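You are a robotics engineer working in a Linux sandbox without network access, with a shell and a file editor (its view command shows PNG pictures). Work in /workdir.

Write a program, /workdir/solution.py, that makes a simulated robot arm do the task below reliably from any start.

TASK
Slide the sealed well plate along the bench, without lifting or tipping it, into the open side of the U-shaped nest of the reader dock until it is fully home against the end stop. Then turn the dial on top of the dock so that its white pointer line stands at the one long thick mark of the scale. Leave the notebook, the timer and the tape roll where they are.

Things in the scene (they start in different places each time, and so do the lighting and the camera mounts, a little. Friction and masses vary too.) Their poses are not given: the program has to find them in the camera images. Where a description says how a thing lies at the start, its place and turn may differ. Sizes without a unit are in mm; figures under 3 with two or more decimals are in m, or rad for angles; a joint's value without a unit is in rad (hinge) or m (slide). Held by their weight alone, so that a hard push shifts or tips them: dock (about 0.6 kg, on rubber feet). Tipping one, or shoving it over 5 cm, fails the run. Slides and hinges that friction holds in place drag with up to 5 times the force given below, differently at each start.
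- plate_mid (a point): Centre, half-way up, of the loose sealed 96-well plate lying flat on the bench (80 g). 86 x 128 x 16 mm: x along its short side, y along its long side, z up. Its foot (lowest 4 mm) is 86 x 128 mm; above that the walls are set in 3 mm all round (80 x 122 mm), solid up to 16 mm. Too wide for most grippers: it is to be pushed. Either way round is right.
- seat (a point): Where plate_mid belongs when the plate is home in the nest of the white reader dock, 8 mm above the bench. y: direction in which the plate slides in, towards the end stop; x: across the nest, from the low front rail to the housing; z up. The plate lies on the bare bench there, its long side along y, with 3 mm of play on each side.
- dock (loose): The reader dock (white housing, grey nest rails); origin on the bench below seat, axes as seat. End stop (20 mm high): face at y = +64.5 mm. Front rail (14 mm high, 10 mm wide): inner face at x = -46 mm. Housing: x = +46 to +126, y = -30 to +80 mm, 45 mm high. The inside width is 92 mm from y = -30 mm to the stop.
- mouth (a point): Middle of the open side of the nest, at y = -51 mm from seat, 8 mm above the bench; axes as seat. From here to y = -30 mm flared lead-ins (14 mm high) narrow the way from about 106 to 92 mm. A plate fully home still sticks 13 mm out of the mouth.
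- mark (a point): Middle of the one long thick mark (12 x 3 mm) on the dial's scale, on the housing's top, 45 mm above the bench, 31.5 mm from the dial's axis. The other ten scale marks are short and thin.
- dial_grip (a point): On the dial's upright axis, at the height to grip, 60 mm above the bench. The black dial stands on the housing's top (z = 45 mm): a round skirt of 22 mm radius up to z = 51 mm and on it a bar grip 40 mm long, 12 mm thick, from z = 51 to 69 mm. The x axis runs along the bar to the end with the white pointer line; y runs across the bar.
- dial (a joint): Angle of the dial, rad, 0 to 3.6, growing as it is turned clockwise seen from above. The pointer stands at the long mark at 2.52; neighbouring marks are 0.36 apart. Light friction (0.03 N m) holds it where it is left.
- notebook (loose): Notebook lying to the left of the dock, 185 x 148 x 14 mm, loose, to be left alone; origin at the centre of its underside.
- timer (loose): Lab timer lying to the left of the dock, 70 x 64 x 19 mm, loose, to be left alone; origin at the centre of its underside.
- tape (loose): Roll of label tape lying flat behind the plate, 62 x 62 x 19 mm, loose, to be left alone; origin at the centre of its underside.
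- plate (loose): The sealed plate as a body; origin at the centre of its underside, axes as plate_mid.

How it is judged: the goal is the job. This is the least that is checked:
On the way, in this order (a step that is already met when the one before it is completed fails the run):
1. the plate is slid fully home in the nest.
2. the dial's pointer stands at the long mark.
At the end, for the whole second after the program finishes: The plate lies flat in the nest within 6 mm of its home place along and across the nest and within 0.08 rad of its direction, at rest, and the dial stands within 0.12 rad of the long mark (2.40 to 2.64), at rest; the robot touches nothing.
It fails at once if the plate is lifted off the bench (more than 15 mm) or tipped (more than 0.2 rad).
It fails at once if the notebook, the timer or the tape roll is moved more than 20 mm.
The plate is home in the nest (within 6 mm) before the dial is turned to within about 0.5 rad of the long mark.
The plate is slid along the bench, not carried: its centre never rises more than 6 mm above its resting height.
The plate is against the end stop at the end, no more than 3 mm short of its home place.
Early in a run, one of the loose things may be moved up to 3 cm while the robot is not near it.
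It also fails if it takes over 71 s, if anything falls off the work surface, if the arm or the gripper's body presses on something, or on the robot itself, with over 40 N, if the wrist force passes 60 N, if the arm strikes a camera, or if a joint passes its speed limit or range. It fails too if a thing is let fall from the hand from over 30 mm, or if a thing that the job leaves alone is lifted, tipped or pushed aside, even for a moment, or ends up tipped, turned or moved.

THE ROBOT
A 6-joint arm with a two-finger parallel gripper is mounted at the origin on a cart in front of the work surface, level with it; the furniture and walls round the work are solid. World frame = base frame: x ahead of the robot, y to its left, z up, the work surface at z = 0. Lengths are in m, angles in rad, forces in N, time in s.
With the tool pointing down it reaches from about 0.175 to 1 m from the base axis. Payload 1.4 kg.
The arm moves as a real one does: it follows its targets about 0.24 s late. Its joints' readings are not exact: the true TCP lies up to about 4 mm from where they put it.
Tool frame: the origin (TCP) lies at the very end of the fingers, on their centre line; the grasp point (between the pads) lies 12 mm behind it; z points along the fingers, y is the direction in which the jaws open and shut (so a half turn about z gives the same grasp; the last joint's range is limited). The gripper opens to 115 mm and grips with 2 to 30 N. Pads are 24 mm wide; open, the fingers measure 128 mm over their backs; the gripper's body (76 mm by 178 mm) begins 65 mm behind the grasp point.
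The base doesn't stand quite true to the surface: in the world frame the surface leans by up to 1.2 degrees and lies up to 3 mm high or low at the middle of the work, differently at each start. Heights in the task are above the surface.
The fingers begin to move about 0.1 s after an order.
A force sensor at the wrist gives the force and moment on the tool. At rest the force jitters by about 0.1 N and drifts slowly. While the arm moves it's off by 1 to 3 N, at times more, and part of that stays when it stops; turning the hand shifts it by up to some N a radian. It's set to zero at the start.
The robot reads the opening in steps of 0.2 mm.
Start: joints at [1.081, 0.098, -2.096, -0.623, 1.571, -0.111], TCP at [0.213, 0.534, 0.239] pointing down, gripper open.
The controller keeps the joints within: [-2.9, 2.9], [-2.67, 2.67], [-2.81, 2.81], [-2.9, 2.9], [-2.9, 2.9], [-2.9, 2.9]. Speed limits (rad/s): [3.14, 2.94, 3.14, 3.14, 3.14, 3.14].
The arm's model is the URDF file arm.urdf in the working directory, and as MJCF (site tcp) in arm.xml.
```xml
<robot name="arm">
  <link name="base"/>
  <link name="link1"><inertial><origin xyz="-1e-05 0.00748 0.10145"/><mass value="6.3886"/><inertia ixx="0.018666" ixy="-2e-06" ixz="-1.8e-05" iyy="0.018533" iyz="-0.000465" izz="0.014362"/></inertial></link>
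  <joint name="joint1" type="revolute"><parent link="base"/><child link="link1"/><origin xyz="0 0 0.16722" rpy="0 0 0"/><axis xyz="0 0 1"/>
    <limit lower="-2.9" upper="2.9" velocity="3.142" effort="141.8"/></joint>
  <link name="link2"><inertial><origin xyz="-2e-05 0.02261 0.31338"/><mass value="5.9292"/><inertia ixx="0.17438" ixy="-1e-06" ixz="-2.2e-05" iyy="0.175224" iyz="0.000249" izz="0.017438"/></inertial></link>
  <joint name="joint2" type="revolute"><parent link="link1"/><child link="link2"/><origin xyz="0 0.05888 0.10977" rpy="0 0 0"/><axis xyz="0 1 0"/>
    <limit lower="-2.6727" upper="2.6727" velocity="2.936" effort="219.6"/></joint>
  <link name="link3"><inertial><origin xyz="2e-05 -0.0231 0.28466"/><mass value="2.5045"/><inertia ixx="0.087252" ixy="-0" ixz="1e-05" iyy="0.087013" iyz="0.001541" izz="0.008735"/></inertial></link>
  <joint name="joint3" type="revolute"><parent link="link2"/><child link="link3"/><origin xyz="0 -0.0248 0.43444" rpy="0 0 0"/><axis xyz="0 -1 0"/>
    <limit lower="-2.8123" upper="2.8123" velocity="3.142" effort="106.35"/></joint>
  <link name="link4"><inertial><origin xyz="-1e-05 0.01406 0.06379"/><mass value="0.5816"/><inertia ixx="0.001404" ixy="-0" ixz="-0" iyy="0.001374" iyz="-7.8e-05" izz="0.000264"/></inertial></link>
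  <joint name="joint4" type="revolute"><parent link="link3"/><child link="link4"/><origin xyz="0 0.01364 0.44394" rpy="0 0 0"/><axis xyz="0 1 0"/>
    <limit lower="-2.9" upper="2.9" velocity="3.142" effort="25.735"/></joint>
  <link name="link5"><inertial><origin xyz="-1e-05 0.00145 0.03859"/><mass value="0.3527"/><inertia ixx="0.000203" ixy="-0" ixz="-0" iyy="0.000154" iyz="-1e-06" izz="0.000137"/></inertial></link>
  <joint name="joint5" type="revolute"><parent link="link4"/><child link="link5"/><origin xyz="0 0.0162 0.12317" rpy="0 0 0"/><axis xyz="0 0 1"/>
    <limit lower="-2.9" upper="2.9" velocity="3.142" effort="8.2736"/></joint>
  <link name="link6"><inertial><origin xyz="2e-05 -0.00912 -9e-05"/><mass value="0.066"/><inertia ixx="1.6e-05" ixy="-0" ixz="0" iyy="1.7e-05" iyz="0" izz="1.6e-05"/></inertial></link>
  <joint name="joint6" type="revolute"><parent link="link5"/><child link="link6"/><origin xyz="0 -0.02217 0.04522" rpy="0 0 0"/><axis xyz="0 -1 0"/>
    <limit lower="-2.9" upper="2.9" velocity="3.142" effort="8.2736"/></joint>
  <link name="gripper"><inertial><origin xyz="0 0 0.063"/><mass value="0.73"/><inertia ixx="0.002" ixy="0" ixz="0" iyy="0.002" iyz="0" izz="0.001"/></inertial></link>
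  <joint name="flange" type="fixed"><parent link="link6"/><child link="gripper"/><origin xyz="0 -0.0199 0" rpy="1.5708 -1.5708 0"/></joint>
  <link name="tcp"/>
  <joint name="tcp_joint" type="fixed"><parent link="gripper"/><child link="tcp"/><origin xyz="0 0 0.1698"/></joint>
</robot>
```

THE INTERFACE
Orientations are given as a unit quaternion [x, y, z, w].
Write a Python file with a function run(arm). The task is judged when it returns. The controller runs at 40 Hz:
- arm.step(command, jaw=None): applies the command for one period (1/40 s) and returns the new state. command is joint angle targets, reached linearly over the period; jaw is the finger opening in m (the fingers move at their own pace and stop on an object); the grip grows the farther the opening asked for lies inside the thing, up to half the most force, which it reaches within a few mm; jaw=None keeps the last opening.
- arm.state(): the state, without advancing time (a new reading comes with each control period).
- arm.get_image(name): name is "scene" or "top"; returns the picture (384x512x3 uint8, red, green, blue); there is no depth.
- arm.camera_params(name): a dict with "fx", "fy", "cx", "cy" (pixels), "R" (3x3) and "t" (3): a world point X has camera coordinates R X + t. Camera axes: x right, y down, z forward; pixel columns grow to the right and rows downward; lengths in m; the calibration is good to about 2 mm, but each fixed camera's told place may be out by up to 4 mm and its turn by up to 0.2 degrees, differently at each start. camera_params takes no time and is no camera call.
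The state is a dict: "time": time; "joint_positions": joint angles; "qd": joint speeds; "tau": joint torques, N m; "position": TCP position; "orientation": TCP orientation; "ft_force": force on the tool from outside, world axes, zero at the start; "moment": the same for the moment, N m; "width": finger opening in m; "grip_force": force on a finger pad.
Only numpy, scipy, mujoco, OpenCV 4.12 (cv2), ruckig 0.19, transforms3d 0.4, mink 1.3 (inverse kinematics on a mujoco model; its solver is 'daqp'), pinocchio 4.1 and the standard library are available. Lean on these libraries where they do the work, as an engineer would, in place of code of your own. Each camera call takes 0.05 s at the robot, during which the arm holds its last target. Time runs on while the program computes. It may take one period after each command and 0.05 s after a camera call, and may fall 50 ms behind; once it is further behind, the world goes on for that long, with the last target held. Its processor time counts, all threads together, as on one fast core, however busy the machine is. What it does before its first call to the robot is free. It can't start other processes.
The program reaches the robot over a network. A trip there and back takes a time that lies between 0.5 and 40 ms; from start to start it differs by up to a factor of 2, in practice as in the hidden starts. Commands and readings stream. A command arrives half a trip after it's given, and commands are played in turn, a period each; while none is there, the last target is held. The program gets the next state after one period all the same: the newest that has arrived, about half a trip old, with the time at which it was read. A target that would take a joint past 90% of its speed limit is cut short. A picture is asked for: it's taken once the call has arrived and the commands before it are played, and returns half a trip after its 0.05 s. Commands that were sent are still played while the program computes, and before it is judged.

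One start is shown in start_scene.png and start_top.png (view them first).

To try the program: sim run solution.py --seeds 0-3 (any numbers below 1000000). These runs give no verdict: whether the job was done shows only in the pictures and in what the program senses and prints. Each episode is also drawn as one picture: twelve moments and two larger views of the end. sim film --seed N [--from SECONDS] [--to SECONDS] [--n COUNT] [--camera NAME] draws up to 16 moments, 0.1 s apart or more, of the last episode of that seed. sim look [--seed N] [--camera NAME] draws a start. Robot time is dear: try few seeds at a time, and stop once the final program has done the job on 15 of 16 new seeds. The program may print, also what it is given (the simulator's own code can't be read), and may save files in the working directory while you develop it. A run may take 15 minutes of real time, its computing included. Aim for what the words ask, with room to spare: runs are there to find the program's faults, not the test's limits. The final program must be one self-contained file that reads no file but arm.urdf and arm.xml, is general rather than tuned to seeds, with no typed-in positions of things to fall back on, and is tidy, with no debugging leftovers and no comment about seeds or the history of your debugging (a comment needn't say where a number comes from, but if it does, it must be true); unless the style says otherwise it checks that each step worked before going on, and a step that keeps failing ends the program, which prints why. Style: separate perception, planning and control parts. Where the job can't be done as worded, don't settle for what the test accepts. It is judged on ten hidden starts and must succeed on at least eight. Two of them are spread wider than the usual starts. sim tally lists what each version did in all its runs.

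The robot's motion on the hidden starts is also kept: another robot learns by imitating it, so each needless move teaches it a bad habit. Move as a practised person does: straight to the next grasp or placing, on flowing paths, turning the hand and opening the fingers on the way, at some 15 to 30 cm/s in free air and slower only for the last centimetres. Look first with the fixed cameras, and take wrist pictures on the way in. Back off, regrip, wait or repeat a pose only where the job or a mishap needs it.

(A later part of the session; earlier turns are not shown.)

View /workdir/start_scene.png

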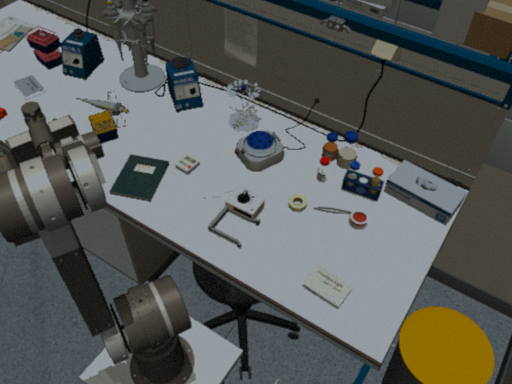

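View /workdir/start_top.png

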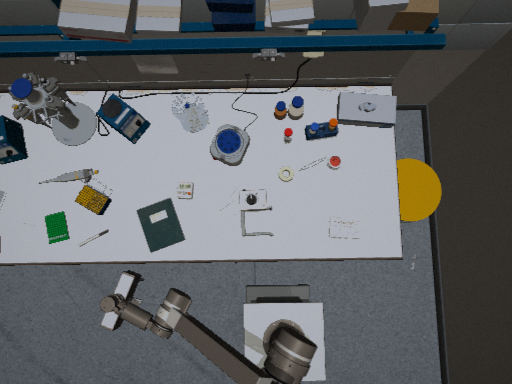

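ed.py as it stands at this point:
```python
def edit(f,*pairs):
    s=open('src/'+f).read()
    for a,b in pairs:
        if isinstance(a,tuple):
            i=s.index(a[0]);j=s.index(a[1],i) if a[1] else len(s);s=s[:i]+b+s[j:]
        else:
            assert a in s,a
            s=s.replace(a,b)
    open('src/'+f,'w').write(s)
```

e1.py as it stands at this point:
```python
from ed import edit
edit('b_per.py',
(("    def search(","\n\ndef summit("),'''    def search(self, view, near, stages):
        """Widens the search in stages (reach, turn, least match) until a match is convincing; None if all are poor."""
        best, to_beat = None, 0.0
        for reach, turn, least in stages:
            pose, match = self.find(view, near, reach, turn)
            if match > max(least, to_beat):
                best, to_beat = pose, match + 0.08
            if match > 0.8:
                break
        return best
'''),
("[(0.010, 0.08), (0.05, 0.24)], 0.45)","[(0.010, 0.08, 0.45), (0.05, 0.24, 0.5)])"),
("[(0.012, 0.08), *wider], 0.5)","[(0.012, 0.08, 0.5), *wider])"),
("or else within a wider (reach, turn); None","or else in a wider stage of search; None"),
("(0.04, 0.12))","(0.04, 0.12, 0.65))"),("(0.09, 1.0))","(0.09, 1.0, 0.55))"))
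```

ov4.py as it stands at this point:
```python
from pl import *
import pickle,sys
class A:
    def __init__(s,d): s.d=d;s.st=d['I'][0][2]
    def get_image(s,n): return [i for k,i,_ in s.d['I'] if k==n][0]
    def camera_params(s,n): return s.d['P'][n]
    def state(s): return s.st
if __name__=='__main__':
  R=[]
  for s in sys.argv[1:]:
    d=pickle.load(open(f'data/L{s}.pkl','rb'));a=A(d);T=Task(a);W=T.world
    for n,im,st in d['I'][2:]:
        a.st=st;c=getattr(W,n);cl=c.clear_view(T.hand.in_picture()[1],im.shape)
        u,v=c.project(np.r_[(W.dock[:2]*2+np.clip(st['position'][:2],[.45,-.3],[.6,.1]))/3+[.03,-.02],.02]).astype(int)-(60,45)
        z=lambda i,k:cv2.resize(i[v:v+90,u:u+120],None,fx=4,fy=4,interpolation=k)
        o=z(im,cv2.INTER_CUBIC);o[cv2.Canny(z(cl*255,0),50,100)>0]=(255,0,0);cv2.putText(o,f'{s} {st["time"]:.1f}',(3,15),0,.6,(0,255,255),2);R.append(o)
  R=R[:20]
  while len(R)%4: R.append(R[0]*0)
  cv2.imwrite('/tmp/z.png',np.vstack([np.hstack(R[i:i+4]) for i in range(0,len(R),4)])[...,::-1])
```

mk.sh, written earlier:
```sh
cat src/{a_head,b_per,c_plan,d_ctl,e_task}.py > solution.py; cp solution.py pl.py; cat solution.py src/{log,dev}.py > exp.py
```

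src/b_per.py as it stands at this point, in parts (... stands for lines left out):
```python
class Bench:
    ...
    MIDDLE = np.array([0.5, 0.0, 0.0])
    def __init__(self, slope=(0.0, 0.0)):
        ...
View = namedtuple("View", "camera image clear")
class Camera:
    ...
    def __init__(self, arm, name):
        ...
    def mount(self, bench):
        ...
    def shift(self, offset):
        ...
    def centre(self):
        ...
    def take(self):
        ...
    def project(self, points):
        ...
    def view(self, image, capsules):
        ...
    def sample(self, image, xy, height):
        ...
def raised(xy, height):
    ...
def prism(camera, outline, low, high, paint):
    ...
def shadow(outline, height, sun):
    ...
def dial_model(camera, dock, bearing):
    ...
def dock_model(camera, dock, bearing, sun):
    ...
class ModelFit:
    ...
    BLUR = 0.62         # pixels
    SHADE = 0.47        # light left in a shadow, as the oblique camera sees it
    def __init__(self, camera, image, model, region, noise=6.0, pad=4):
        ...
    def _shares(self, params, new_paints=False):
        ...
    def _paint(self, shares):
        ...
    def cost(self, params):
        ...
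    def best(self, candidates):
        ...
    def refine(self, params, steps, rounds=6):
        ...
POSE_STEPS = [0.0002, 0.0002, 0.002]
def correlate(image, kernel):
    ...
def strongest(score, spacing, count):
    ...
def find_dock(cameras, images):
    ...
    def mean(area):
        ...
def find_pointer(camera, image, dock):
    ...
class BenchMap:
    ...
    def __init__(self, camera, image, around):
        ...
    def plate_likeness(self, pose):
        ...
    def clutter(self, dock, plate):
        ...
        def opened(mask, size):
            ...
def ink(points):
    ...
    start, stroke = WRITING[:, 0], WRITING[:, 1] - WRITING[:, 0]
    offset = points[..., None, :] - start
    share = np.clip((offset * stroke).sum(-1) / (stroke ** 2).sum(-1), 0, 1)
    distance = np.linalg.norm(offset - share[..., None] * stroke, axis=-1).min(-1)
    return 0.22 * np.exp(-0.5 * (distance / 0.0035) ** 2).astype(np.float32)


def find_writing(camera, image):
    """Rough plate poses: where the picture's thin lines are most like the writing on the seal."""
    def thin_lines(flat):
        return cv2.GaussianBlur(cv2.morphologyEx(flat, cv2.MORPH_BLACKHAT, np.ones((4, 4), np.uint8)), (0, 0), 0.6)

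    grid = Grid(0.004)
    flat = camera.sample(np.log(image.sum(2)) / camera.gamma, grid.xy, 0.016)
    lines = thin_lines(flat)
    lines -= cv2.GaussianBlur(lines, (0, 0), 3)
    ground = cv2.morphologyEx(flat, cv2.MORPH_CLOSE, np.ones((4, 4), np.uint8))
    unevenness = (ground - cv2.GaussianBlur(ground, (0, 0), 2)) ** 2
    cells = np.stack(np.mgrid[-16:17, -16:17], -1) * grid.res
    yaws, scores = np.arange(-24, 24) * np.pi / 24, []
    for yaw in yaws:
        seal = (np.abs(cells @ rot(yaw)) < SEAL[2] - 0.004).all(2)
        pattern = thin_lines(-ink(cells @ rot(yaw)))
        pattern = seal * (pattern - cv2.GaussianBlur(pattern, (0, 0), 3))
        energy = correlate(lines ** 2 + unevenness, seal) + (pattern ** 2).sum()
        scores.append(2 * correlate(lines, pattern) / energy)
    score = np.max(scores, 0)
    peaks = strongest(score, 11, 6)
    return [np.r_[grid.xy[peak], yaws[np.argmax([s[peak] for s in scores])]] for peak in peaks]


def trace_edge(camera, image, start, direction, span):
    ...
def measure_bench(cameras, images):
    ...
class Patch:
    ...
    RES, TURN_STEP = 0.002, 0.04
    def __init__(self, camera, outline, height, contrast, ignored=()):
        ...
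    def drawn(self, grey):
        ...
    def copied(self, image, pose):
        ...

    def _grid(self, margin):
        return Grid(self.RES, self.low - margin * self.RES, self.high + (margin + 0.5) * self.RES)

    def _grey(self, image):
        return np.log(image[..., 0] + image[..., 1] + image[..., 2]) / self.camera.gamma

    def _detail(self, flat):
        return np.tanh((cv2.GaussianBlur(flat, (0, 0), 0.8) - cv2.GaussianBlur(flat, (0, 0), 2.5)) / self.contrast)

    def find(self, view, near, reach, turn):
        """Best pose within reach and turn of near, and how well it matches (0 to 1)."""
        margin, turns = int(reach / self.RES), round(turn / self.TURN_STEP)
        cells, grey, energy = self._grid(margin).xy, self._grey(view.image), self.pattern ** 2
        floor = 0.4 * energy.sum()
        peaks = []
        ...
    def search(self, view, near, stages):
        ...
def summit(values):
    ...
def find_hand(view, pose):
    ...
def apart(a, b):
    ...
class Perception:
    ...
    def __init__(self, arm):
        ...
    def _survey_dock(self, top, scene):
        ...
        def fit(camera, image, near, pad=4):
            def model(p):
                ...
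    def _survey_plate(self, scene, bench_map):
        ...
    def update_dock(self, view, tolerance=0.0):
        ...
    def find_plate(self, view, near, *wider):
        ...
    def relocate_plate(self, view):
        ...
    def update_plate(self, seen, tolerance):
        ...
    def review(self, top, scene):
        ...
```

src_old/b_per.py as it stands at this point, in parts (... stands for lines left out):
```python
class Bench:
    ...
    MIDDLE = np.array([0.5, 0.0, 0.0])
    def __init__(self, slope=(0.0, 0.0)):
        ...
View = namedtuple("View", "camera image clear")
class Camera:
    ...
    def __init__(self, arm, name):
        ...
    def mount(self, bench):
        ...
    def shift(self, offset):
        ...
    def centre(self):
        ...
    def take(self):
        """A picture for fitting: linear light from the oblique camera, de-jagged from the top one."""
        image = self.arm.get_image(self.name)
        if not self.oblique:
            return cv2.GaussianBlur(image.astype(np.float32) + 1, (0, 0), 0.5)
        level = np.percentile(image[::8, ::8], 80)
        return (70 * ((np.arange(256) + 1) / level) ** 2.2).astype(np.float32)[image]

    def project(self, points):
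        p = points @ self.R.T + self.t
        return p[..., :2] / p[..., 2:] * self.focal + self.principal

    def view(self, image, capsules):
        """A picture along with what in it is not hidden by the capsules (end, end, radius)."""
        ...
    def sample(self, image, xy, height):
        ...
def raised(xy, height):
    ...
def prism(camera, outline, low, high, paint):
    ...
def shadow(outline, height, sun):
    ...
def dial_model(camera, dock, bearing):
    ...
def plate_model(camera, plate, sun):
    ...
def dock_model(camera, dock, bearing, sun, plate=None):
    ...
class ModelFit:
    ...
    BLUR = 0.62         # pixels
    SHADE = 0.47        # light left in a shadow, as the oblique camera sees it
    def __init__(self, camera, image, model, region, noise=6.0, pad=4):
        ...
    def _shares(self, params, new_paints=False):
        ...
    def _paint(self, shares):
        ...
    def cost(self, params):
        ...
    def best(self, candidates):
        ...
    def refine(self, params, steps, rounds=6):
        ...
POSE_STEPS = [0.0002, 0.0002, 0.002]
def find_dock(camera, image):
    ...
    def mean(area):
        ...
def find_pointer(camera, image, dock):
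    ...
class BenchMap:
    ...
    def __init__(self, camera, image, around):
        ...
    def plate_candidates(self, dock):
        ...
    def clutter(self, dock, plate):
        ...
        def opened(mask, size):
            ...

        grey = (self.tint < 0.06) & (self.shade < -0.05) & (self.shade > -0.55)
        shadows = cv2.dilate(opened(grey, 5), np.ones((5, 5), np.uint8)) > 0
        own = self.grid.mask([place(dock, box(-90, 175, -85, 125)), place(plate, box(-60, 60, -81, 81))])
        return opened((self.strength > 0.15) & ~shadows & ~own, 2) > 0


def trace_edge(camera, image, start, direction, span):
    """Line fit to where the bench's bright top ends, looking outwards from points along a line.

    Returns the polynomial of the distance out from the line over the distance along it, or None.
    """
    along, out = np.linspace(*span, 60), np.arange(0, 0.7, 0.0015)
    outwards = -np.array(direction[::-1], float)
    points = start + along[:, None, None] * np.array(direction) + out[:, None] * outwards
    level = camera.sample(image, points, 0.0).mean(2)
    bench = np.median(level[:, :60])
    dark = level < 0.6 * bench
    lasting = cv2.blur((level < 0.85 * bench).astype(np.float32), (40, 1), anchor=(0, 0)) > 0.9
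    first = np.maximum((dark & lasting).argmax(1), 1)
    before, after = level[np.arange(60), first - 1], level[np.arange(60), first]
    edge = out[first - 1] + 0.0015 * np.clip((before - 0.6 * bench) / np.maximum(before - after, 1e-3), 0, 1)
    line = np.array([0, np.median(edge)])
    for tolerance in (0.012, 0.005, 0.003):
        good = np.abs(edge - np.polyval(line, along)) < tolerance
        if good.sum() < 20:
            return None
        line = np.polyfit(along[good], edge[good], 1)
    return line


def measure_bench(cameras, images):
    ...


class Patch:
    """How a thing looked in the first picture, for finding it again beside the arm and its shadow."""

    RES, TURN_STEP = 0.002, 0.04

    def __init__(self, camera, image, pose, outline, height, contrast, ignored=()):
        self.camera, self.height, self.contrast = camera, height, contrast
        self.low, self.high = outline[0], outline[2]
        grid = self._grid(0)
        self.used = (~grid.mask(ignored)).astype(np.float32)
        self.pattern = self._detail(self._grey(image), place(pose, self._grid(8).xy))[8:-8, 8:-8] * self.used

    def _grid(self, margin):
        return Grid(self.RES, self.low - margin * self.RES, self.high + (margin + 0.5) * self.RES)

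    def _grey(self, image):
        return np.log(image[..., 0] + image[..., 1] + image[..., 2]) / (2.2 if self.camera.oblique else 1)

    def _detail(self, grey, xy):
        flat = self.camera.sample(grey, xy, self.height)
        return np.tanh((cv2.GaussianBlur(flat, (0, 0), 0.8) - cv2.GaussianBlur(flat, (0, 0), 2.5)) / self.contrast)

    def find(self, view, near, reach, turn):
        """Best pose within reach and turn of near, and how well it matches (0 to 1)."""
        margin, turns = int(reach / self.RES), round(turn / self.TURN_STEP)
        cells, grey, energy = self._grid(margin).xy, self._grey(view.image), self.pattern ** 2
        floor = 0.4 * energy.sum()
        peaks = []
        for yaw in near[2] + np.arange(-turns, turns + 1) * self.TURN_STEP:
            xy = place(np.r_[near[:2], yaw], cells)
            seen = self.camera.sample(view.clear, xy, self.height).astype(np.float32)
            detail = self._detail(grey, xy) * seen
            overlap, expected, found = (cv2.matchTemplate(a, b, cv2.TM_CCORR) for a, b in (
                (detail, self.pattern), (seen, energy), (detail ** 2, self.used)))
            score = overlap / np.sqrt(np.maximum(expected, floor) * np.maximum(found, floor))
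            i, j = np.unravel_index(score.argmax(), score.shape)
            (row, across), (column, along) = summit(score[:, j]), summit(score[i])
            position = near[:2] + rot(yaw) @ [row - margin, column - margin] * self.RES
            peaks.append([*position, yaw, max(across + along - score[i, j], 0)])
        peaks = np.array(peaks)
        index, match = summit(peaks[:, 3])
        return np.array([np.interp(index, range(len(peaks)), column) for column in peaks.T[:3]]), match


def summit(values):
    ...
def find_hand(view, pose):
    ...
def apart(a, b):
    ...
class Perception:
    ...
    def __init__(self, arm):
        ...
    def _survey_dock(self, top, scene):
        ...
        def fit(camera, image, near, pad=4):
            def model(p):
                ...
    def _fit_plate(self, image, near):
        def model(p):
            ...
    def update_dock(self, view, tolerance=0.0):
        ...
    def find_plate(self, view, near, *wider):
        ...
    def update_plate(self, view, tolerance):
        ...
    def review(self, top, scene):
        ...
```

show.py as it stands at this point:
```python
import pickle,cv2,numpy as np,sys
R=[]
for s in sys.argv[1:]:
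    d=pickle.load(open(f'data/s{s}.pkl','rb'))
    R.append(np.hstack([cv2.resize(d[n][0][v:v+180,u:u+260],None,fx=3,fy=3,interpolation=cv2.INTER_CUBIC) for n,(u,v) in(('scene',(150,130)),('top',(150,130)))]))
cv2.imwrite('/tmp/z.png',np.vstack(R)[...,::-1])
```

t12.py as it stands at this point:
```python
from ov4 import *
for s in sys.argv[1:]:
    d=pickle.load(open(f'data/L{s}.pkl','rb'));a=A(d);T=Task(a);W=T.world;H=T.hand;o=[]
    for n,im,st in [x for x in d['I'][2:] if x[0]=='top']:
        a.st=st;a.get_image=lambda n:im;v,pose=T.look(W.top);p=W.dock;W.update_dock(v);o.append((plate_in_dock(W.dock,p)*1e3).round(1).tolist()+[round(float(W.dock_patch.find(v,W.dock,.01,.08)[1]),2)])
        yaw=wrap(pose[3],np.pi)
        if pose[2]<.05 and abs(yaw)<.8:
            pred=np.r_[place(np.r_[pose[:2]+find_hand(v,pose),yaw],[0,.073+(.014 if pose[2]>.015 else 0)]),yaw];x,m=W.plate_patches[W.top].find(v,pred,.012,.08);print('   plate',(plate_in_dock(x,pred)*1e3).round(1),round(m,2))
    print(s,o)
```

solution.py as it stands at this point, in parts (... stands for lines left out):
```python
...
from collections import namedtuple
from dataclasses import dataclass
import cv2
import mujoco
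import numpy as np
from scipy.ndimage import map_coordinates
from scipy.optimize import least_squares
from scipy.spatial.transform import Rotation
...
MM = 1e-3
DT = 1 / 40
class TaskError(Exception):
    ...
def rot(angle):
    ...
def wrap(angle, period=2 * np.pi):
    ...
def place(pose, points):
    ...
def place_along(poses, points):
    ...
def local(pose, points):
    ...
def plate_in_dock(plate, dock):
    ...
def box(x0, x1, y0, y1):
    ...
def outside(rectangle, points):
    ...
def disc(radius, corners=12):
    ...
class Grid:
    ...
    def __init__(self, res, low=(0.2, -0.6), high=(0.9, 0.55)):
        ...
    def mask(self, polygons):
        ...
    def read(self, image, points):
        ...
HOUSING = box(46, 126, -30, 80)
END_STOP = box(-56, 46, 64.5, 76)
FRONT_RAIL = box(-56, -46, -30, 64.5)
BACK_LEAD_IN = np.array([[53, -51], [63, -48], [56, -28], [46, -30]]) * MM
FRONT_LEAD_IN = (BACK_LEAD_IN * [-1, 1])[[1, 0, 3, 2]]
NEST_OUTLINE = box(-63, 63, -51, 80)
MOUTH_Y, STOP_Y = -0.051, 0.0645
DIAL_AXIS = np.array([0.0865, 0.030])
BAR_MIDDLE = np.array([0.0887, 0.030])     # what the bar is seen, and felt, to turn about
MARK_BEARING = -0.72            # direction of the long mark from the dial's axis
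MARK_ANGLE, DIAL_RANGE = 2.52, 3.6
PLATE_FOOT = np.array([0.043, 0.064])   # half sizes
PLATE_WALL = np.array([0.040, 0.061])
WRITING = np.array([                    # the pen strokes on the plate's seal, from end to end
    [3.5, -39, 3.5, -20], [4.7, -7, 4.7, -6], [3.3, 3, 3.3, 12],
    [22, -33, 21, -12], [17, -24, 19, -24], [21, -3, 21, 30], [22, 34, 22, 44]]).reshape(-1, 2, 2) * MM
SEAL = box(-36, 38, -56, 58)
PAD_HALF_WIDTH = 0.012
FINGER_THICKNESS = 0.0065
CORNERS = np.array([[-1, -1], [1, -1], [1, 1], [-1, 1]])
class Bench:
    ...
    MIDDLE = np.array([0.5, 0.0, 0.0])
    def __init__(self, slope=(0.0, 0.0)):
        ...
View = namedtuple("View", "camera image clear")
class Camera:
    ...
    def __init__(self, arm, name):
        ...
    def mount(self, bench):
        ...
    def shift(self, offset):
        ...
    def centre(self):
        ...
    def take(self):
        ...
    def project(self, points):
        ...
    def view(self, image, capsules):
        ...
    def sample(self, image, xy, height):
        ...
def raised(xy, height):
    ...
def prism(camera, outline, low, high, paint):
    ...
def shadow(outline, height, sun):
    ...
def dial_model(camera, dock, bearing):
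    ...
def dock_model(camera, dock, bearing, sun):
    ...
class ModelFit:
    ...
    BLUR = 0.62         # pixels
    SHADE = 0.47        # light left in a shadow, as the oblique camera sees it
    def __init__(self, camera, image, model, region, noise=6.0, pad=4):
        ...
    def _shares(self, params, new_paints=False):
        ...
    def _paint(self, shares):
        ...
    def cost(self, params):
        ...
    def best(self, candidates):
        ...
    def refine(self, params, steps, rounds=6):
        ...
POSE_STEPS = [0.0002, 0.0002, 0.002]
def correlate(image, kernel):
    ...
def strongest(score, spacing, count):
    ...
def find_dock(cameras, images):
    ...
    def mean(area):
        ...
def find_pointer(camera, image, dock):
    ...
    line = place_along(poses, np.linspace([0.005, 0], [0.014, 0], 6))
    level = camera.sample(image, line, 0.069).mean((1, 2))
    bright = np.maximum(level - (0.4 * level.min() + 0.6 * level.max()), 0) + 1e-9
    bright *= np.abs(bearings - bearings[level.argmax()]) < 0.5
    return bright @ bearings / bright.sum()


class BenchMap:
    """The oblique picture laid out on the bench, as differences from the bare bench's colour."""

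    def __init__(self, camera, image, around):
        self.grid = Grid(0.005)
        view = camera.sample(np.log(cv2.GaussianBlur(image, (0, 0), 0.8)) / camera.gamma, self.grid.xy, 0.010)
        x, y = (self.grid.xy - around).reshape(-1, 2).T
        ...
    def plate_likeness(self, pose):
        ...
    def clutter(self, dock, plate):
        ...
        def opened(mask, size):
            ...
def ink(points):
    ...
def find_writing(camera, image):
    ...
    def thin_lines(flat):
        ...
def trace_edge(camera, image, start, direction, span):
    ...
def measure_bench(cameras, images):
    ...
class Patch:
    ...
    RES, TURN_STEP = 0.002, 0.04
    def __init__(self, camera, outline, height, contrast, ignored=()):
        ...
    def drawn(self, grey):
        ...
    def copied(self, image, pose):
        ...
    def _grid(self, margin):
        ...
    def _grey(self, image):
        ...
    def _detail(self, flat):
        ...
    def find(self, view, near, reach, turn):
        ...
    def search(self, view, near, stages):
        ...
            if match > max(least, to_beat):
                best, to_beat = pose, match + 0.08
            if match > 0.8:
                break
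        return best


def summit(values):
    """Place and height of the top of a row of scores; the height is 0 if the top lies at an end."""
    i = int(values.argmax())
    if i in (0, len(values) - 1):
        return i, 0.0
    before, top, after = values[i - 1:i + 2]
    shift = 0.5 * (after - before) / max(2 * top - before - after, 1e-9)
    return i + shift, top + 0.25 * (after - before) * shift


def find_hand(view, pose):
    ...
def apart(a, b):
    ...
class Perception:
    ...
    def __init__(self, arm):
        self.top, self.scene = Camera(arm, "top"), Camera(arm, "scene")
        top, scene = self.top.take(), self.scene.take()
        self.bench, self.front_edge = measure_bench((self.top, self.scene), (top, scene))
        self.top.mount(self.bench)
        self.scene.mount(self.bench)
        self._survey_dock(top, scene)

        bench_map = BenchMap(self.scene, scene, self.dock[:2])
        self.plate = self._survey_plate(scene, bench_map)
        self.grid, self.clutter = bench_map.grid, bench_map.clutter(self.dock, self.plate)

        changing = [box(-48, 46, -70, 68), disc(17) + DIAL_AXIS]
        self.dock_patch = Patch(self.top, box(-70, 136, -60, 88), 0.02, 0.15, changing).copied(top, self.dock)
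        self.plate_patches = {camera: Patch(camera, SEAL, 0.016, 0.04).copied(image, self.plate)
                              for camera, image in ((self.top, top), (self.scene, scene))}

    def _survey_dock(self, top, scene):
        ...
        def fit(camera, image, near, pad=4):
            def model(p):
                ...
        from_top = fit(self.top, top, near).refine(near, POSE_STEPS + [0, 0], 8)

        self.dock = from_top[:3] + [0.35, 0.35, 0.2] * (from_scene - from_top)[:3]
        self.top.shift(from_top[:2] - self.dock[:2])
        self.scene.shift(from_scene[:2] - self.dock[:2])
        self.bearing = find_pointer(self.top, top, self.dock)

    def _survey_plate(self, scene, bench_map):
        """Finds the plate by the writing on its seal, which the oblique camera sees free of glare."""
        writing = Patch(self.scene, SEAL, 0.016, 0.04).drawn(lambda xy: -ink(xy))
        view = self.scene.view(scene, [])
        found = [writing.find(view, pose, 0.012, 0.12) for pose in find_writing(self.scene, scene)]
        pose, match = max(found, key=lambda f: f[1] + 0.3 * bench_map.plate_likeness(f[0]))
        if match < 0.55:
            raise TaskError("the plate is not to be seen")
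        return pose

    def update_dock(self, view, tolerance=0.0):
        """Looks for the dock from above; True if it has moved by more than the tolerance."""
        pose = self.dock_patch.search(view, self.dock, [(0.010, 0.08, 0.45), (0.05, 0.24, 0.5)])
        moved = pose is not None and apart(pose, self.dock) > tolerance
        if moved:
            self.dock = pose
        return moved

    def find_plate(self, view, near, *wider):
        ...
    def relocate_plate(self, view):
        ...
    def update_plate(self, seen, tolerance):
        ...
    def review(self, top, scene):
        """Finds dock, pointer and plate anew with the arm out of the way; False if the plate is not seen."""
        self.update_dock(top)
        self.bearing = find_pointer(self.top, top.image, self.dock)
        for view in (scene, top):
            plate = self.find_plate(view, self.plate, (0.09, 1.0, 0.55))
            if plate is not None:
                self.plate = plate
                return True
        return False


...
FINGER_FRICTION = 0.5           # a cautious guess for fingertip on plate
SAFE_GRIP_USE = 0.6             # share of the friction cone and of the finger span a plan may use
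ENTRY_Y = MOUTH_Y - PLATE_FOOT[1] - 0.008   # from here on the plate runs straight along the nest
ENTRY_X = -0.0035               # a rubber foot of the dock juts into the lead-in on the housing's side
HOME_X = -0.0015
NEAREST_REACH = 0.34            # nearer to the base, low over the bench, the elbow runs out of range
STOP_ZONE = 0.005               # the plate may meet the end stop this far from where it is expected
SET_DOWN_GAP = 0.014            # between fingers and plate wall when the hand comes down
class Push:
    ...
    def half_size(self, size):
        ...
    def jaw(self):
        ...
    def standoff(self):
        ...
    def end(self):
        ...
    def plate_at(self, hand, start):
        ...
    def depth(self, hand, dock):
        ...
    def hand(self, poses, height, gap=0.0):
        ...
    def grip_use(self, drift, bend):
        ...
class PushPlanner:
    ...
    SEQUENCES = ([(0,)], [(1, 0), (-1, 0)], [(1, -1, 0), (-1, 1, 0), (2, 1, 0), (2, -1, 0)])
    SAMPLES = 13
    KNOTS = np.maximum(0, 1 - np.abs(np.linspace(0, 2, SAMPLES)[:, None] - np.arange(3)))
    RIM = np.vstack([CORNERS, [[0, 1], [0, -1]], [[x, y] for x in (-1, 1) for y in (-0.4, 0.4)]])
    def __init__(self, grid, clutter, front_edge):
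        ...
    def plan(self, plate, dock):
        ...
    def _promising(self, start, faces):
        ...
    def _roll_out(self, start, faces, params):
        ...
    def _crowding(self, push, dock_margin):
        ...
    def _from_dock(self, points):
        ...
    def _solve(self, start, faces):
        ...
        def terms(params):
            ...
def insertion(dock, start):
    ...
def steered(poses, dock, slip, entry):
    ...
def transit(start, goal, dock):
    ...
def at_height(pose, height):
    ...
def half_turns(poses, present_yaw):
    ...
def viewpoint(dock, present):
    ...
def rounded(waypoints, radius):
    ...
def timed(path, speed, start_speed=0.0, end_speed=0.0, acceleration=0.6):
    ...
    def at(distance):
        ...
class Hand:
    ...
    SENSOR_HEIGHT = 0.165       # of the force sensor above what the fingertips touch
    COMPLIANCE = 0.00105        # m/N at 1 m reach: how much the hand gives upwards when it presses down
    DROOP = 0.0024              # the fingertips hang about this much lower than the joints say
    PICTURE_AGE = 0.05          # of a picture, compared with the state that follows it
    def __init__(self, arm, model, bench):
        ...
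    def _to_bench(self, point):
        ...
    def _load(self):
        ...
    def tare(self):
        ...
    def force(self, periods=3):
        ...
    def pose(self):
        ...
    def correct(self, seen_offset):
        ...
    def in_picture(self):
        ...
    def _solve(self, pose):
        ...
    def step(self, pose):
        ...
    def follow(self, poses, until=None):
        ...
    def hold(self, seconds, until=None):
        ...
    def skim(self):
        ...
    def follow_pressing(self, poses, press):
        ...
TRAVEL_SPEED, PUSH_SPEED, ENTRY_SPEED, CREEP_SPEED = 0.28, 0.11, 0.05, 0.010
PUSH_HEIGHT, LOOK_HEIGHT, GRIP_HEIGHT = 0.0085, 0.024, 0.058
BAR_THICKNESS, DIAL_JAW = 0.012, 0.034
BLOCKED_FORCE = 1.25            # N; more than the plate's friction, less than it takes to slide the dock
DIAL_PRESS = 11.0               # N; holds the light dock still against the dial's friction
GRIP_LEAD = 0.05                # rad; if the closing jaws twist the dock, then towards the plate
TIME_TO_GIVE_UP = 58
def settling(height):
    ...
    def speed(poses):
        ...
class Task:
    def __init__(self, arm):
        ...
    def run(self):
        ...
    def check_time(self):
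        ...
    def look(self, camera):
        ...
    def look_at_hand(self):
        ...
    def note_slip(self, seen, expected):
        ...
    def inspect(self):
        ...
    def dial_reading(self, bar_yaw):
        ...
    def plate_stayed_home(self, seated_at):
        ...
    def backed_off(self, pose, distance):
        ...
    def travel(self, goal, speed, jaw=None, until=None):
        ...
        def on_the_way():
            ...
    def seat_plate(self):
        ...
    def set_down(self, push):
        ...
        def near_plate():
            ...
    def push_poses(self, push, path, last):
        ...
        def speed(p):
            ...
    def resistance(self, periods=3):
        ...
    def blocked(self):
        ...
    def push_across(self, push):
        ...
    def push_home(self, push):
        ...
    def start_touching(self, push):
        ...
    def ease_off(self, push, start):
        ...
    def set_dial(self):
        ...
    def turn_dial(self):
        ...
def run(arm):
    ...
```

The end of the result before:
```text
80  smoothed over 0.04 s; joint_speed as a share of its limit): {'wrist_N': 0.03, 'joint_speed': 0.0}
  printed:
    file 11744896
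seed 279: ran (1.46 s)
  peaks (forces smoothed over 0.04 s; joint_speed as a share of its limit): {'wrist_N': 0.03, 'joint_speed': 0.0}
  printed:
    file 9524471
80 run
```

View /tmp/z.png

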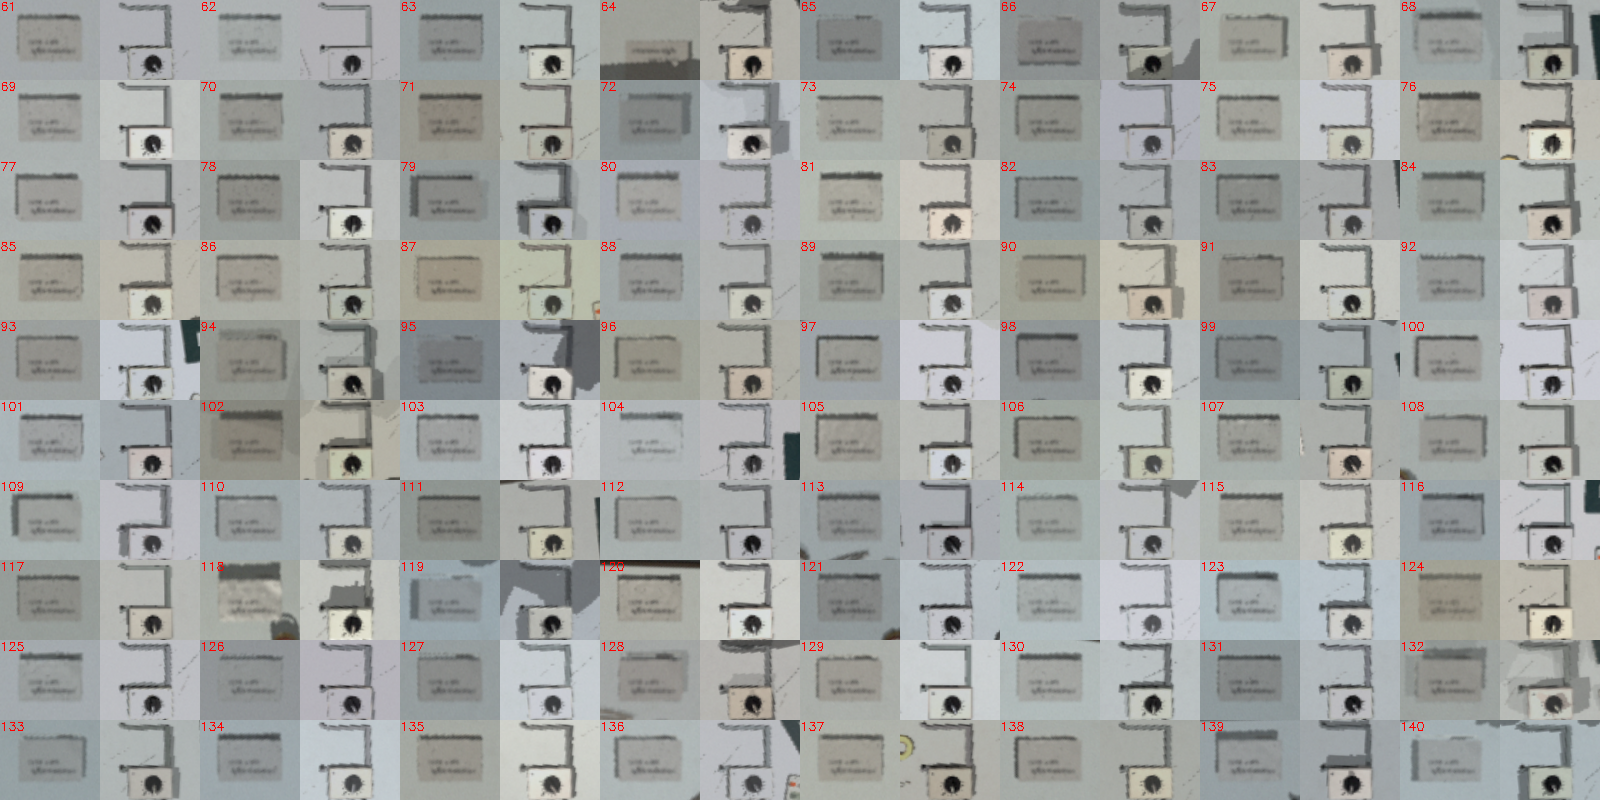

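```bash
cd /workdir && cat > e1.py <<'E'
from ed import edit
edit('b_per.py',
(("def find_writing","def trace_edge"),'''def thin_lines(flat, width):
    """Keeps only the dark lines narrower than width cells, so that the edges of shadows drop out."""
    return -cv2.morphologyEx(flat, cv2.MORPH_BLACKHAT, np.ones((width, width), np.uint8))


def find_writing(camera, image):
    """Rough plate poses: where the picture's thin lines are most like the writing on the seal."""
    def detail(flat):
        lines = thin_lines(flat, 5)
        return cv2.GaussianBlur(lines, (0, 0), 0.6) - cv2.GaussianBlur(lines, (0, 0), 3)

    grid = Grid(0.004)
    lines = detail(camera.sample(camera.grey(image), grid.xy, 0.016))
    cells = np.stack(np.mgrid[-16:17, -16:17], -1) * grid.res
    yaws, scores = np.arange(-24, 24) * np.pi / 24, []
    for yaw in yaws:
        seal = (np.abs(cells @ rot(yaw)) < SEAL[2] - 0.004).all(2)
        pattern = seal * detail(-ink(cells @ rot(yaw)))
        scores.append(2 * correlate(lines, pattern) / (correlate(lines ** 2, seal) + (pattern ** 2).sum()))
    peaks = strongest(np.max(scores, 0), 7, 8)
    return [np.r_[grid.xy[peak], yaws[np.argmax([score[peak] for score in scores])]] for peak in peaks]


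'''),
("    def project(self","    def grey(self, image):\n        return np.log(image[..., 0] + image[..., 1] + image[..., 2]) / self.gamma\n\n    def project(self"),
(("    def _grey(self","    def _detail"),""),
("self._grey(","self.camera.grey("),
("    def _detail(self, flat):\n","    def _detail(self, flat):\n        if self.line_width:\n            flat = thin_lines(flat, self.line_width)\n"),
("contrast, ignored=()):\n        self.camera, self.height, self.contrast = camera, height, contrast","contrast, ignored=(), line_width=None):\n        self.camera, self.height, self.contrast, self.line_width = camera, height, contrast, line_width"),
)
E
cp -r src src_old2; python e1.py; bash mk.sh; cat > t29.py <<'E'
from pl import *
import pickle,sys,time
from multiprocessing import Pool
ref=pickle.load(open('ref2.pkl','rb'))
class A:
    def __init__(s,d): s.d=d
    def get_image(s,n): return s.d[n][0]
    def camera_params(s,n): return s.d[n+'_p']
def job(a):
    s,k=a;d=pickle.load(open(f'data/s{s}.pkl','rb'));r=ref[s];C=[Camera(A(d),n) for n in('top','scene')];rng=np.random.default_rng(s*10+k);tr=r['plate']
    for c,(R,t) in zip(C,r['cams']):c.R,c.t=R,t
    if k:
        po=np.r_[tr[:2]+rng.uniform(-.03,.03,2),rng.uniform(0,7)];poly=place(po,disc(rng.uniform(50,300),20)*[1,1]);poly+=(po[:2]-poly[0]);f=rng.uniform(.5,.7)
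        for c in C:
            m=np.zeros((384,512),'u1');cv2.fillConvexPoly(m,np.round(c.project(raised(poly,.016))).astype('i'),1)
            d[c.name]=[(d[c.name][0]*(1-(1-f)*cv2.GaussianBlur(m*1.,(0,0),.5))[...,None]).astype('u1')]
    I=[c.take() for c in C];V=[c.view(i,[]) for c,i in zip(C,I)];bm=BenchMap(C[1],I[1],r['dock'][:2]);out=[]
    P=[Patch(c,SEAL,.016,.04,line_width=9).drawn(lambda xy:-ink(xy)) for c in C]
    for p in find_writing(C[1],I[1]):
        q,m=P[1].find(V[1],p,.012,.12);q2,m2=P[0].find(V[0],q,.008,.08)
        out.append((np.linalg.norm(q[:2]-tr[:2])<.006 and abs(wrap(q[2]-tr[2]))<.1,m,m2,bm.plate_likeness(q),*plate_in_dock(q,tr),*q))
    return s,k,np.array(out)
if __name__=='__main__':
    R=Pool(8).map(job,[(s,k) for s in ref for k in range(3)]);pickle.dump(R,open('st.pkl','wb'))
E
nproc; OMP_NUM_THREADS=1 python t29.py; cat > t30.py <<'E'
import pickle,numpy as np
np.set_printoptions(suppress=True,linewidth=160)
R=pickle.load(open('st.pkl','rb'))
for s,k,o in R:
    if s in(60,64) and k==0: print(s,o[:,[1,2,3,7,8,9]].round(2))
R=[r for r in R if r[0] not in(60,64)]
print('no cand',[(s,k) for s,k,o in R if not o[:,0].any()],'rank',np.bincount([o[:,0].argmax() for s,k,o in R]));R=[r for r in R if r[2][:,0].any()]
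for w in((1,0,0),(1,0,.3),(1,.5,0),(1,1,0),(1,.5,.15),(1,.5,.3),(1,1,.3)):
  for kk in(0,1):
    m=np.array([(o[:,1:4]@w)[o[:,0]>0].max()-(o[:,1:4]@w)[o[:,0]==0].max() for s,k,o in R if (k>0)==kk]);print(w,kk,(m<0).sum(),np.percentile(m,[0,2,10,50]).round(2))
for kk in(0,1):
    T=np.array([o[o[:,0].argmax()] for s,k,o in R if (k>0)==kk]);print(np.percentile(T[:,1],[0,2,50]),T[:,4:7].mean(0)*1e3,T[:,4:7].std(0)*1e3,abs(T[:,4:7]).max(0)*1e3)
E
python t30.py
```

```text
4
60 [[ 0.87  0.85  0.26  0.6  -0.23 -0.02]
 [ 0.72  0.58  0.09  0.61 -0.32  1.55]
 [ 0.62  0.48 -0.3   0.65 -0.22 -3.16]
 [ 0.55  0.38 -0.16  0.65 -0.32  1.67]
 [ 0.54  0.01 -0.33  0.57 -0.47 -1.58]
 [ 0.56  0.31  0.47  0.6  -0.28 -1.6 ]
 [ 0.55  0.01 -0.38  0.46 -0.47 -1.61]
 [ 0.56  0.   -0.28  0.79 -0.47 -1.56]]
64 [[ 0.78  0.71 -0.1   0.44 -0.01 -0.12]
 [ 0.69  0.    0.07  0.49 -0.01  3.02]
 [ 0.57  0.38 -0.54  0.5  -0.51  1.57]
 [ 0.54  0.46 -0.52  0.54 -0.51  1.58]
 [ 0.57  0.01 -0.5   0.76 -0.51  1.57]
 [ 0.67  0.   -0.4   0.73 -0.47 -1.55]
 [ 0.6   0.02 -0.42  0.46 -0.47 -1.58]
 [ 0.53  0.   -0.05  0.49  0.02  2.99]]
no cand [(4, 2), (12, 1), (34, 1), (34, 2), (46, 1), (69, 1), (76, 1), (100, 2), (110, 2), (113, 2), (124, 1), (135, 2)] rank [374  26   9   4   0   1   1   2]
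(1, 0, 0) 0 0 [0.06 0.08 0.11 0.16]
(1, 0, 0) 1 8 [-0.16 -0.01  0.04  0.12]
(1, 0, 0.3) 0 0 [0.1  0.17 0.26 0.34]
(1, 0, 0.3) 1 12 [-0.25 -0.03  0.05  0.18]
(1, 0.5, 0) 0 0 [0.09 0.14 0.16 0.23]
(1, 0.5, 0) 1 1 [-0.36  0.03  0.11  0.2 ]
(1, 1, 0) 0 0 [0.11 0.14 0.2  0.3 ]
(1, 1, 0) 1 2 [-0.56  0.04  0.13  0.26]
(1, 0.5, 0.15) 0 0 [0.17 0.2  0.24 0.33]
(1, 0.5, 0.15) 1 1 [-0.41  0.03  0.12  0.24]
(1, 0.5, 0.3) 0 0 [0.2  0.23 0.32 0.42]
(1, 0.5, 0.3) 1 2 [-0.45  0.03  0.1   0.27]
(1, 1, 0.3) 0 0 [0.24 0.27 0.37 0.49]
(1, 1, 0.3) 1 2 [-0.65  0.04  0.14  0.32]
[0.76702835 0.77654536 0.84658323] [ 0.10774377  0.11778613 -0.41447383] [0.06182313 0.15258007 2.28498598] [0.26097443 0.41348858 8.39489221]
[0.42345003 0.64258571 0.78758492] [ 0.072493    0.13058418 -0.90908751] [0.27249563 0.30978168 9.89446248] [ 2.46038821  0.99856268 98.75261237]
```

```bash
cd /workdir && cat > e1.py <<'E'
from ed import edit
edit('b_per.py',("lines = thin_lines(flat, 5)","lines = np.tanh(thin_lines(flat, 4) / 0.15)"),("scores.append(2 * correlate(lines, pattern) / (correlate(lines ** 2, seal) + (pattern ** 2).sum()))","scores.append(2 * correlate(lines, pattern) / (correlate(lines ** 2, seal) + 0.6*(pattern ** 2).sum()))"))
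E
python e1.py; bash mk.sh;OMP_NUM_THREADS=1 python t29.py; python t30.py | tail -17
```

```text
no cand [(0, 1), (1, 2), (2, 2), (4, 2), (8, 1), (11, 1), (12, 1), (13, 1), (14, 1), (16, 1), (18, 2), (20, 2), (21, 1), (22, 1), (23, 1), (25, 1), (25, 2), (26, 2), (30, 2), (32, 1), (34, 2), (35, 1), (36, 1), (36, 2), (38, 1), (40, 1), (41, 1), (41, 2), (43, 2), (44, 2), (45, 1), (46, 1), (47, 1), (48, 1), (52, 2), (54, 1), (54, 2), (55, 2), (56, 1), (56, 2), (57, 2), (59, 1), (59, 2), (62, 1), (62, 2), (63, 2), (67, 1), (67, 2), (68, 2), (69, 1), (69, 2), (71, 1), (72, 1), (72, 2), (73, 1), (73, 2), (75, 1), (76, 2), (77, 1), (78, 1), (78, 2), (79, 2), (80, 2), (81, 1), (82, 2), (83, 1), (83, 2), (84, 2), (85, 2), (86, 1), (88, 2), (89, 2), (91, 1), (91, 2), (95, 1), (96, 1), (98, 2), (100, 1), (101, 1), (103, 2), (104, 1), (104, 2), (107, 1), (107, 2), (110, 2), (111, 1), (111, 2), (112, 1), (115, 2), (118, 1), (118, 2), (119, 1), (121, 1), (122, 1), (122, 2), (123, 2), (124, 1), (125, 1), (125, 2), (126, 2), (127, 2), (130, 1), (132, 2), (135, 2), (138, 2), (139, 2)] rank [333  25  16  15   9   7   8   4]
(1, 0, 0) 0 0 [0.06 0.08 0.1  0.16]
(1, 0, 0) 1 4 [-0.07  0.    0.06  0.15]
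(1, 0, 0.3) 0 0 [0.16 0.19 0.26 0.34]
(1, 0, 0.3) 1 6 [-0.09 -0.03  0.07  0.22]
(1, 0.5, 0) 0 0 [0.04 0.12 0.16 0.24]
(1, 0.5, 0) 1 0 [0.   0.04 0.16 0.32]
(1, 1, 0) 0 1 [-0.07  0.12  0.2   0.3 ]
(1, 1, 0) 1 3 [-0.02  0.01  0.19  0.43]
(1, 0.5, 0.15) 0 0 [0.09 0.2  0.24 0.33]
(1, 0.5, 0.15) 1 0 [0.02 0.05 0.19 0.37]
(1, 0.5, 0.3) 0 0 [0.13 0.23 0.31 0.42]
(1, 0.5, 0.3) 1 0 [0.01 0.06 0.2  0.41]
(1, 1, 0.3) 0 0 [0.02 0.26 0.36 0.49]
(1, 1, 0.3) 1 1 [-0.07  0.07  0.25  0.52]
[0.76702835 0.77654536 0.84803624] [ 0.10915199  0.11440625 -0.41377993] [0.06201995 0.14599177 2.19441357] [0.26097443 0.41439632 8.39489221]
[0.60013579 0.64168269 0.79819696] [ 0.13094666  0.12786235 -0.07543113] [0.20798514 0.30637572 8.05571233] [ 1.00812292  0.99856268 30.15025143]
```

```bash
cd /workdir && sed -i 's/thin_lines(flat, 4)/thin_lines(flat, 5)/' src/b_per.py; bash mk.sh;OMP_NUM_THREADS=1 python t29.py; python t30.py | tail -17 | sed -n '1p;10,11p'; sed -i 's/0.6\*(pattern/(pattern/' src/b_per.py; bash mk.sh;OMP_NUM_THREADS=1 python t29.py; python t30.py | tail -17 | sed -n '1p;10,11p'
```

```text
no cand [(4, 2), (12, 1), (76, 1), (110, 2), (111, 1), (124, 1)] rank [408   6   0   0   2   0   1]
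(1, 0.5, 0.15) 0 0 [0.17 0.2  0.24 0.33]
(1, 0.5, 0.15) 1 1 [-0.03  0.03  0.1   0.23]
no cand [(4, 2), (12, 1), (46, 1), (69, 1), (110, 2), (111, 1), (124, 1)] rank [412   2   1   0   1   0   0   1]
(1, 0.5, 0.15) 0 0 [0.17 0.2  0.24 0.33]
(1, 0.5, 0.15) 1 2 [-0.16  0.03  0.1   0.23]
```

```bash
cd /workdir && cat > e1.py <<'E'
from ed import edit
edit('b_per.py',
("        scores.append(2 * correlate(lines, pattern) / (correlate(lines ** 2, seal) + (pattern ** 2).sum()))","        scores.append(correlate(lines, pattern) / (correlate(lines ** 2, seal) + 0.6 * (pattern ** 2).sum()))"),
("np.max(scores, 0), 7, 8)","np.max(scores, 0), 7, 5)"),
(("class BenchMap","def ink("),'''def find_clutter(camera, image, grid, dock, plate):
    """Cells of the grid that differ from the bare bench; broad grey patches are shadows and do not count."""
    def opened(mask, size):
        return cv2.morphologyEx(mask.astype(np.uint8), cv2.MORPH_OPEN, np.ones((size, size), np.uint8))

    flat = camera.sample(np.log(cv2.GaussianBlur(image, (0, 0), 0.8)) / camera.gamma, grid.xy, 0.010)
    x, y = (grid.xy - dock[:2]).reshape(-1, 2).T
    basis, colour = np.c_[np.ones(len(x)), x, y, x * x, x * y, y * y], flat.reshape(-1, 3)
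    change = colour - np.median(colour[(np.abs(x) < 0.12) & (np.abs(y + 0.1) < 0.35)], 0)
    for tolerance in (0.06, 0.04, 0.025):
        bare = np.flatnonzero(np.abs(change).max(1) < tolerance)[::5]
        change = colour - basis @ np.linalg.lstsq(basis[bare], colour[bare], rcond=None)[0]
    change = change.reshape(flat.shape)
    shade = change.mean(2)
    tint = np.linalg.norm(change - shade[..., None], axis=2)

    grey = (tint < 0.06) & (shade < -0.05) & (shade > -0.7)
    shadows = cv2.dilate(opened(grey, 5), np.ones((5, 5), np.uint8)) > 0
    own = grid.mask([place(dock, box(-90, 175, -85, 125)), place(plate, box(-60, 60, -81, 81))])
    return opened((np.hypot(shade, 1.5 * tint) > 0.15) & ~shadows & ~own, 2) > 0


'''),
(("        bench_map = BenchMap","        changing ="),'''        self.plate = self._survey_plate(self.top.view(top, []), self.scene.view(scene, []))
        if self.plate is None:
            raise TaskError("the plate is not to be seen")
        self.grid = Grid(0.005)
        self.clutter = find_clutter(self.scene, scene, self.grid, self.dock, self.plate)

'''),
("{camera: Patch(camera, SEAL, 0.016, 0.04).copied(","{camera: seal_patch(camera).copied("),
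("def summit(",'''def seal_patch(camera):
    return Patch(camera, SEAL, 0.016, 0.04, line_width=9)


def summit('''),
(("    def _survey_plate","    def update_dock"),'''    def _survey_plate(self, top, scene, *guesses):
        """Seeks the writing all over the bench, or None. The top view often has glare and counts for less."""
        in_top, in_scene = (seal_patch(view.camera).drawn(lambda xy: -ink(xy)) for view in (top, scene))
        found = [in_scene.find(scene, pose, 0.012, 0.12) for pose in (*find_writing(self.scene, scene.image), *guesses)]
        found = [(match + 0.5 * in_top.find(top, pose, 0.008, 0.08)[1], pose) for pose, match in found if match > 0.5]
        return max(found, key=lambda f: f[0])[1] if found else None

'''),
(("        for view in (scene, top):",None),'''        plate = self._survey_plate(top, scene, self.plate)
        if plate is not None:
            self.plate = plate
        return plate is not None
'''))
E
python e1.py; bash mk.sh; python -m pyflakes solution.py; awk 'length>120' solution.py; cat > t31.py <<'E'
from ov4 import *
import time
for s in (0,1,2,3,4,6,7,9,10,11,14,15,17,25,46,52,56,57,101,106):
    d=pickle.load(open(f'data/L{s}.pkl','rb'));a=A(d);t=time.time();T=Task(a);t0=time.time()-t;W=T.world
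    pl=W.plate_patches[W.top];pd=Patch(W.top,SEAL,.016,.04);a.get_image=lambda n:d['I'][0][1];pd.copied(W.top.take(),W.plate)
    for j,(n,im,st) in enumerate(d['I'][2:]):
        a.st=st;a.get_image=lambda n:im;v,h=T.look(getattr(W,n))
        if n=='scene' and h[2]>.15 and j>2:
            old=W.plate;t=time.time();W.plate=W.dock+[.002,0,0];ok=W.review(last,v);t=time.time()-t
            print('  review',ok,(plate_in_dock(W.plate,W.dock)*1e3).round(1),round(seal_patch(W.scene).drawn(lambda x:-ink(x)).find(v,W.plate,.006,.08)[1],2),round(t,2),round(t0,2));W.plate=old
        if n!='top':continue
        last=v;W.update_dock(v)
        if not .018<h[2]<.055: continue
        face=st['width']>.07
        C=[np.r_[place(np.r_[h[:2],h[3]+k],[0,(.052 if face else .073)+.014]),W.plate[2]+wrap(h[3]+face*np.pi/2-W.plate[2],np.pi)] for k in(0,np.pi)]
        near=max(C,key=lambda c:pl.find(v,c,.04,.12)[1]);tp=pl.find(v,near,.04,.12)[0];o=[]
        for p in(pd,pl):
            m=p.find(v,tp,.006,.08)[1]
            al=max(p.find(v,np.r_[place(tp,[x,y]),tp[2]],.012,.12)[1] for x in(-.024,0,.024) for y in (-.024,0,.024) if x or y)
            o.append('%.2f/%.2f'%(m,al))
        print(s,round(st['time'],1),int(face),o,(plate_in_dock(tp,near)*1e3).round())
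E
OMP_NUM_THREADS=1 python t31.py
```

```text
0 4.4 1 ['0.00/0.41', '0.26/0.27'] [  0. -25.  19.]
0 9.0 0 ['0.86/0.64', '0.85/0.68'] [  0.  -3. -35.]
  review True [ 1.   1.  11.8] 0.75 0.82 1.13
1 5.5 0 ['0.72/0.56', '0.95/0.55'] [  3.  -3. -16.]
  review True [ 1.5 -0.6  3. ] 0.74 0.73 1.06
2 4.8 0 ['0.99/0.59', '0.99/0.50'] [ 3. -1. -7.]
  review True [ 0.4  1.3 12.2] 0.71 0.77 1.08
3 4.8 1 ['0.99/0.62', '0.99/0.61'] [ 2. -2. -7.]
3 9.0 0 ['0.63/0.51', '0.68/0.61'] [ -2.  -4. -19.]
  review True [-3.6  0.1 14.2] 0.69 0.77 1.13
4 4.5 1 ['0.28/0.39', '0.00/0.41'] [33. 26. 50.]
4 8.5 0 ['0.70/0.53', '0.72/0.55'] [ -4.  -1. -36.]
  review True [-0.4 -0.4  1.8] 0.73 0.77 1.07
6 5.3 0 ['0.95/0.51', '0.95/0.57'] [ 2. -1. -6.]
  review True [-2.1 -0.5  7.4] 0.77 0.7 1.05
7 4.6 1 ['0.83/0.48', '0.95/0.52'] [ 0. -3. 10.]
7 8.8 0 ['0.66/0.47', '0.72/0.62'] [ 0. -4. -6.]
  review True [-1.  -0.1  9.3] 0.69 0.69 1.16
9 5.0 1 ['0.32/0.44', '0.25/0.25'] [-0. -1. 31.]
9 9.7 0 ['0.79/0.55', '0.89/0.68'] [  3.  -0. -36.]
  review True [ 1.6 -0.6  0.7] 0.75 0.69 1.15
  review True [ 1.1 -0.6  0.6] 0.75 0.73 1.15
  review True [ 1.4 -0.7 -4. ] 0.75 0.73 1.15
10 5.4 0 ['0.51/0.36', '0.77/0.50'] [ 0. -4. 10.]
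  review True [ 1.6 -6.1  3. ] 0.78 0.74 1.16
  review True [  1.9  -2.7 -14. ] 0.76 0.74 1.16
  review True [  1.4  -1.1 -23.5] 0.77 0.7 1.16
11 4.8 0 ['0.95/0.44', '0.95/0.40'] [ 1. -2. -4.]
  review True [ -0.    1.5 -38.4] 0.0 0.66 1.15
14 4.6 1 ['0.54/0.53', '0.73/0.48'] [-0. -2.  5.]
14 8.8 0 ['0.36/0.36', '0.63/0.45'] [-5.  0. 45.]
  review True [-0.9 -0.5 -2.6] 0.79 0.79 1.13
15 5.7 0 ['0.49/0.28', '0.71/0.36'] [ 2. -3.  3.]
  review True [ -0.4  -0.4 -10.1] 0.74 0.73 1.09
17 5.4 0 ['0.98/0.53', '0.98/0.56'] [ 2. -3. -4.]
  review True [-0.1 -0.4 -2.4] 0.73 0.73 1.13
25 5.3 0 ['0.88/0.52', '0.91/0.57'] [ 1. -3.  9.]
25 6.4 0 ['0.86/0.59', '0.90/0.41'] [-2. -6.  4.]
  review True [-79.4 -19.9 -81.4] 0.55 0.95 1.13
46 4.9 1 ['0.60/0.50', '0.73/0.52'] [ 1. -3.  1.]
46 9.1 0 ['0.57/0.45', '0.76/0.53'] [ -2.  -7. -35.]
  review True [-0.9 -1.2  2.7] 0.73 0.69 1.2
  review True [-0.9 -1.4  4.8] 0.73 0.73 1.2
46 23.0 0 ['0.63/0.48', '0.82/0.50'] [ 1. -3. 11.]
52 5.5 1 ['0.74/0.66', '0.77/0.67'] [  3.   1. -20.]
52 10.9 0 ['0.93/0.56', '0.94/0.51'] [-3. -4. -0.]
  review True [ 0.5 -1.6 -2. ] 0.78 0.7 1.13
56 5.6 0 ['0.71/0.47', '0.85/0.54'] [  1.  -3. -15.]
  review True [ 1.4 -0.5  4. ] 0.77 0.73 1.06
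57 5.1 1 ['0.71/0.61', '0.94/0.57'] [-0. -2. -4.]
57 10.1 0 ['0.87/0.69', '0.89/0.51'] [ -2.  -7. -34.]
  review True [-3.5  0.8  0.6] 0.73 0.72 1.07
101 4.2 1 ['0.95/0.64', '0.95/0.65'] [-27. -11.  -4.]
101 5.4 1 ['0.90/0.57', '0.94/0.58'] [-1. -0.  1.]
101 8.9 0 ['0.67/0.54', '0.88/0.66'] [ -1.  -3. -33.]
  review True [-2.1 -0.3  4.6] 0.74 0.74 1.11
106 5.5 0 ['0.00/0.09', '0.00/0.03'] [ 36.  25. -16.]
  review True [ 127.  -270.4  -40. ] 0.87 0.72 1.14
```

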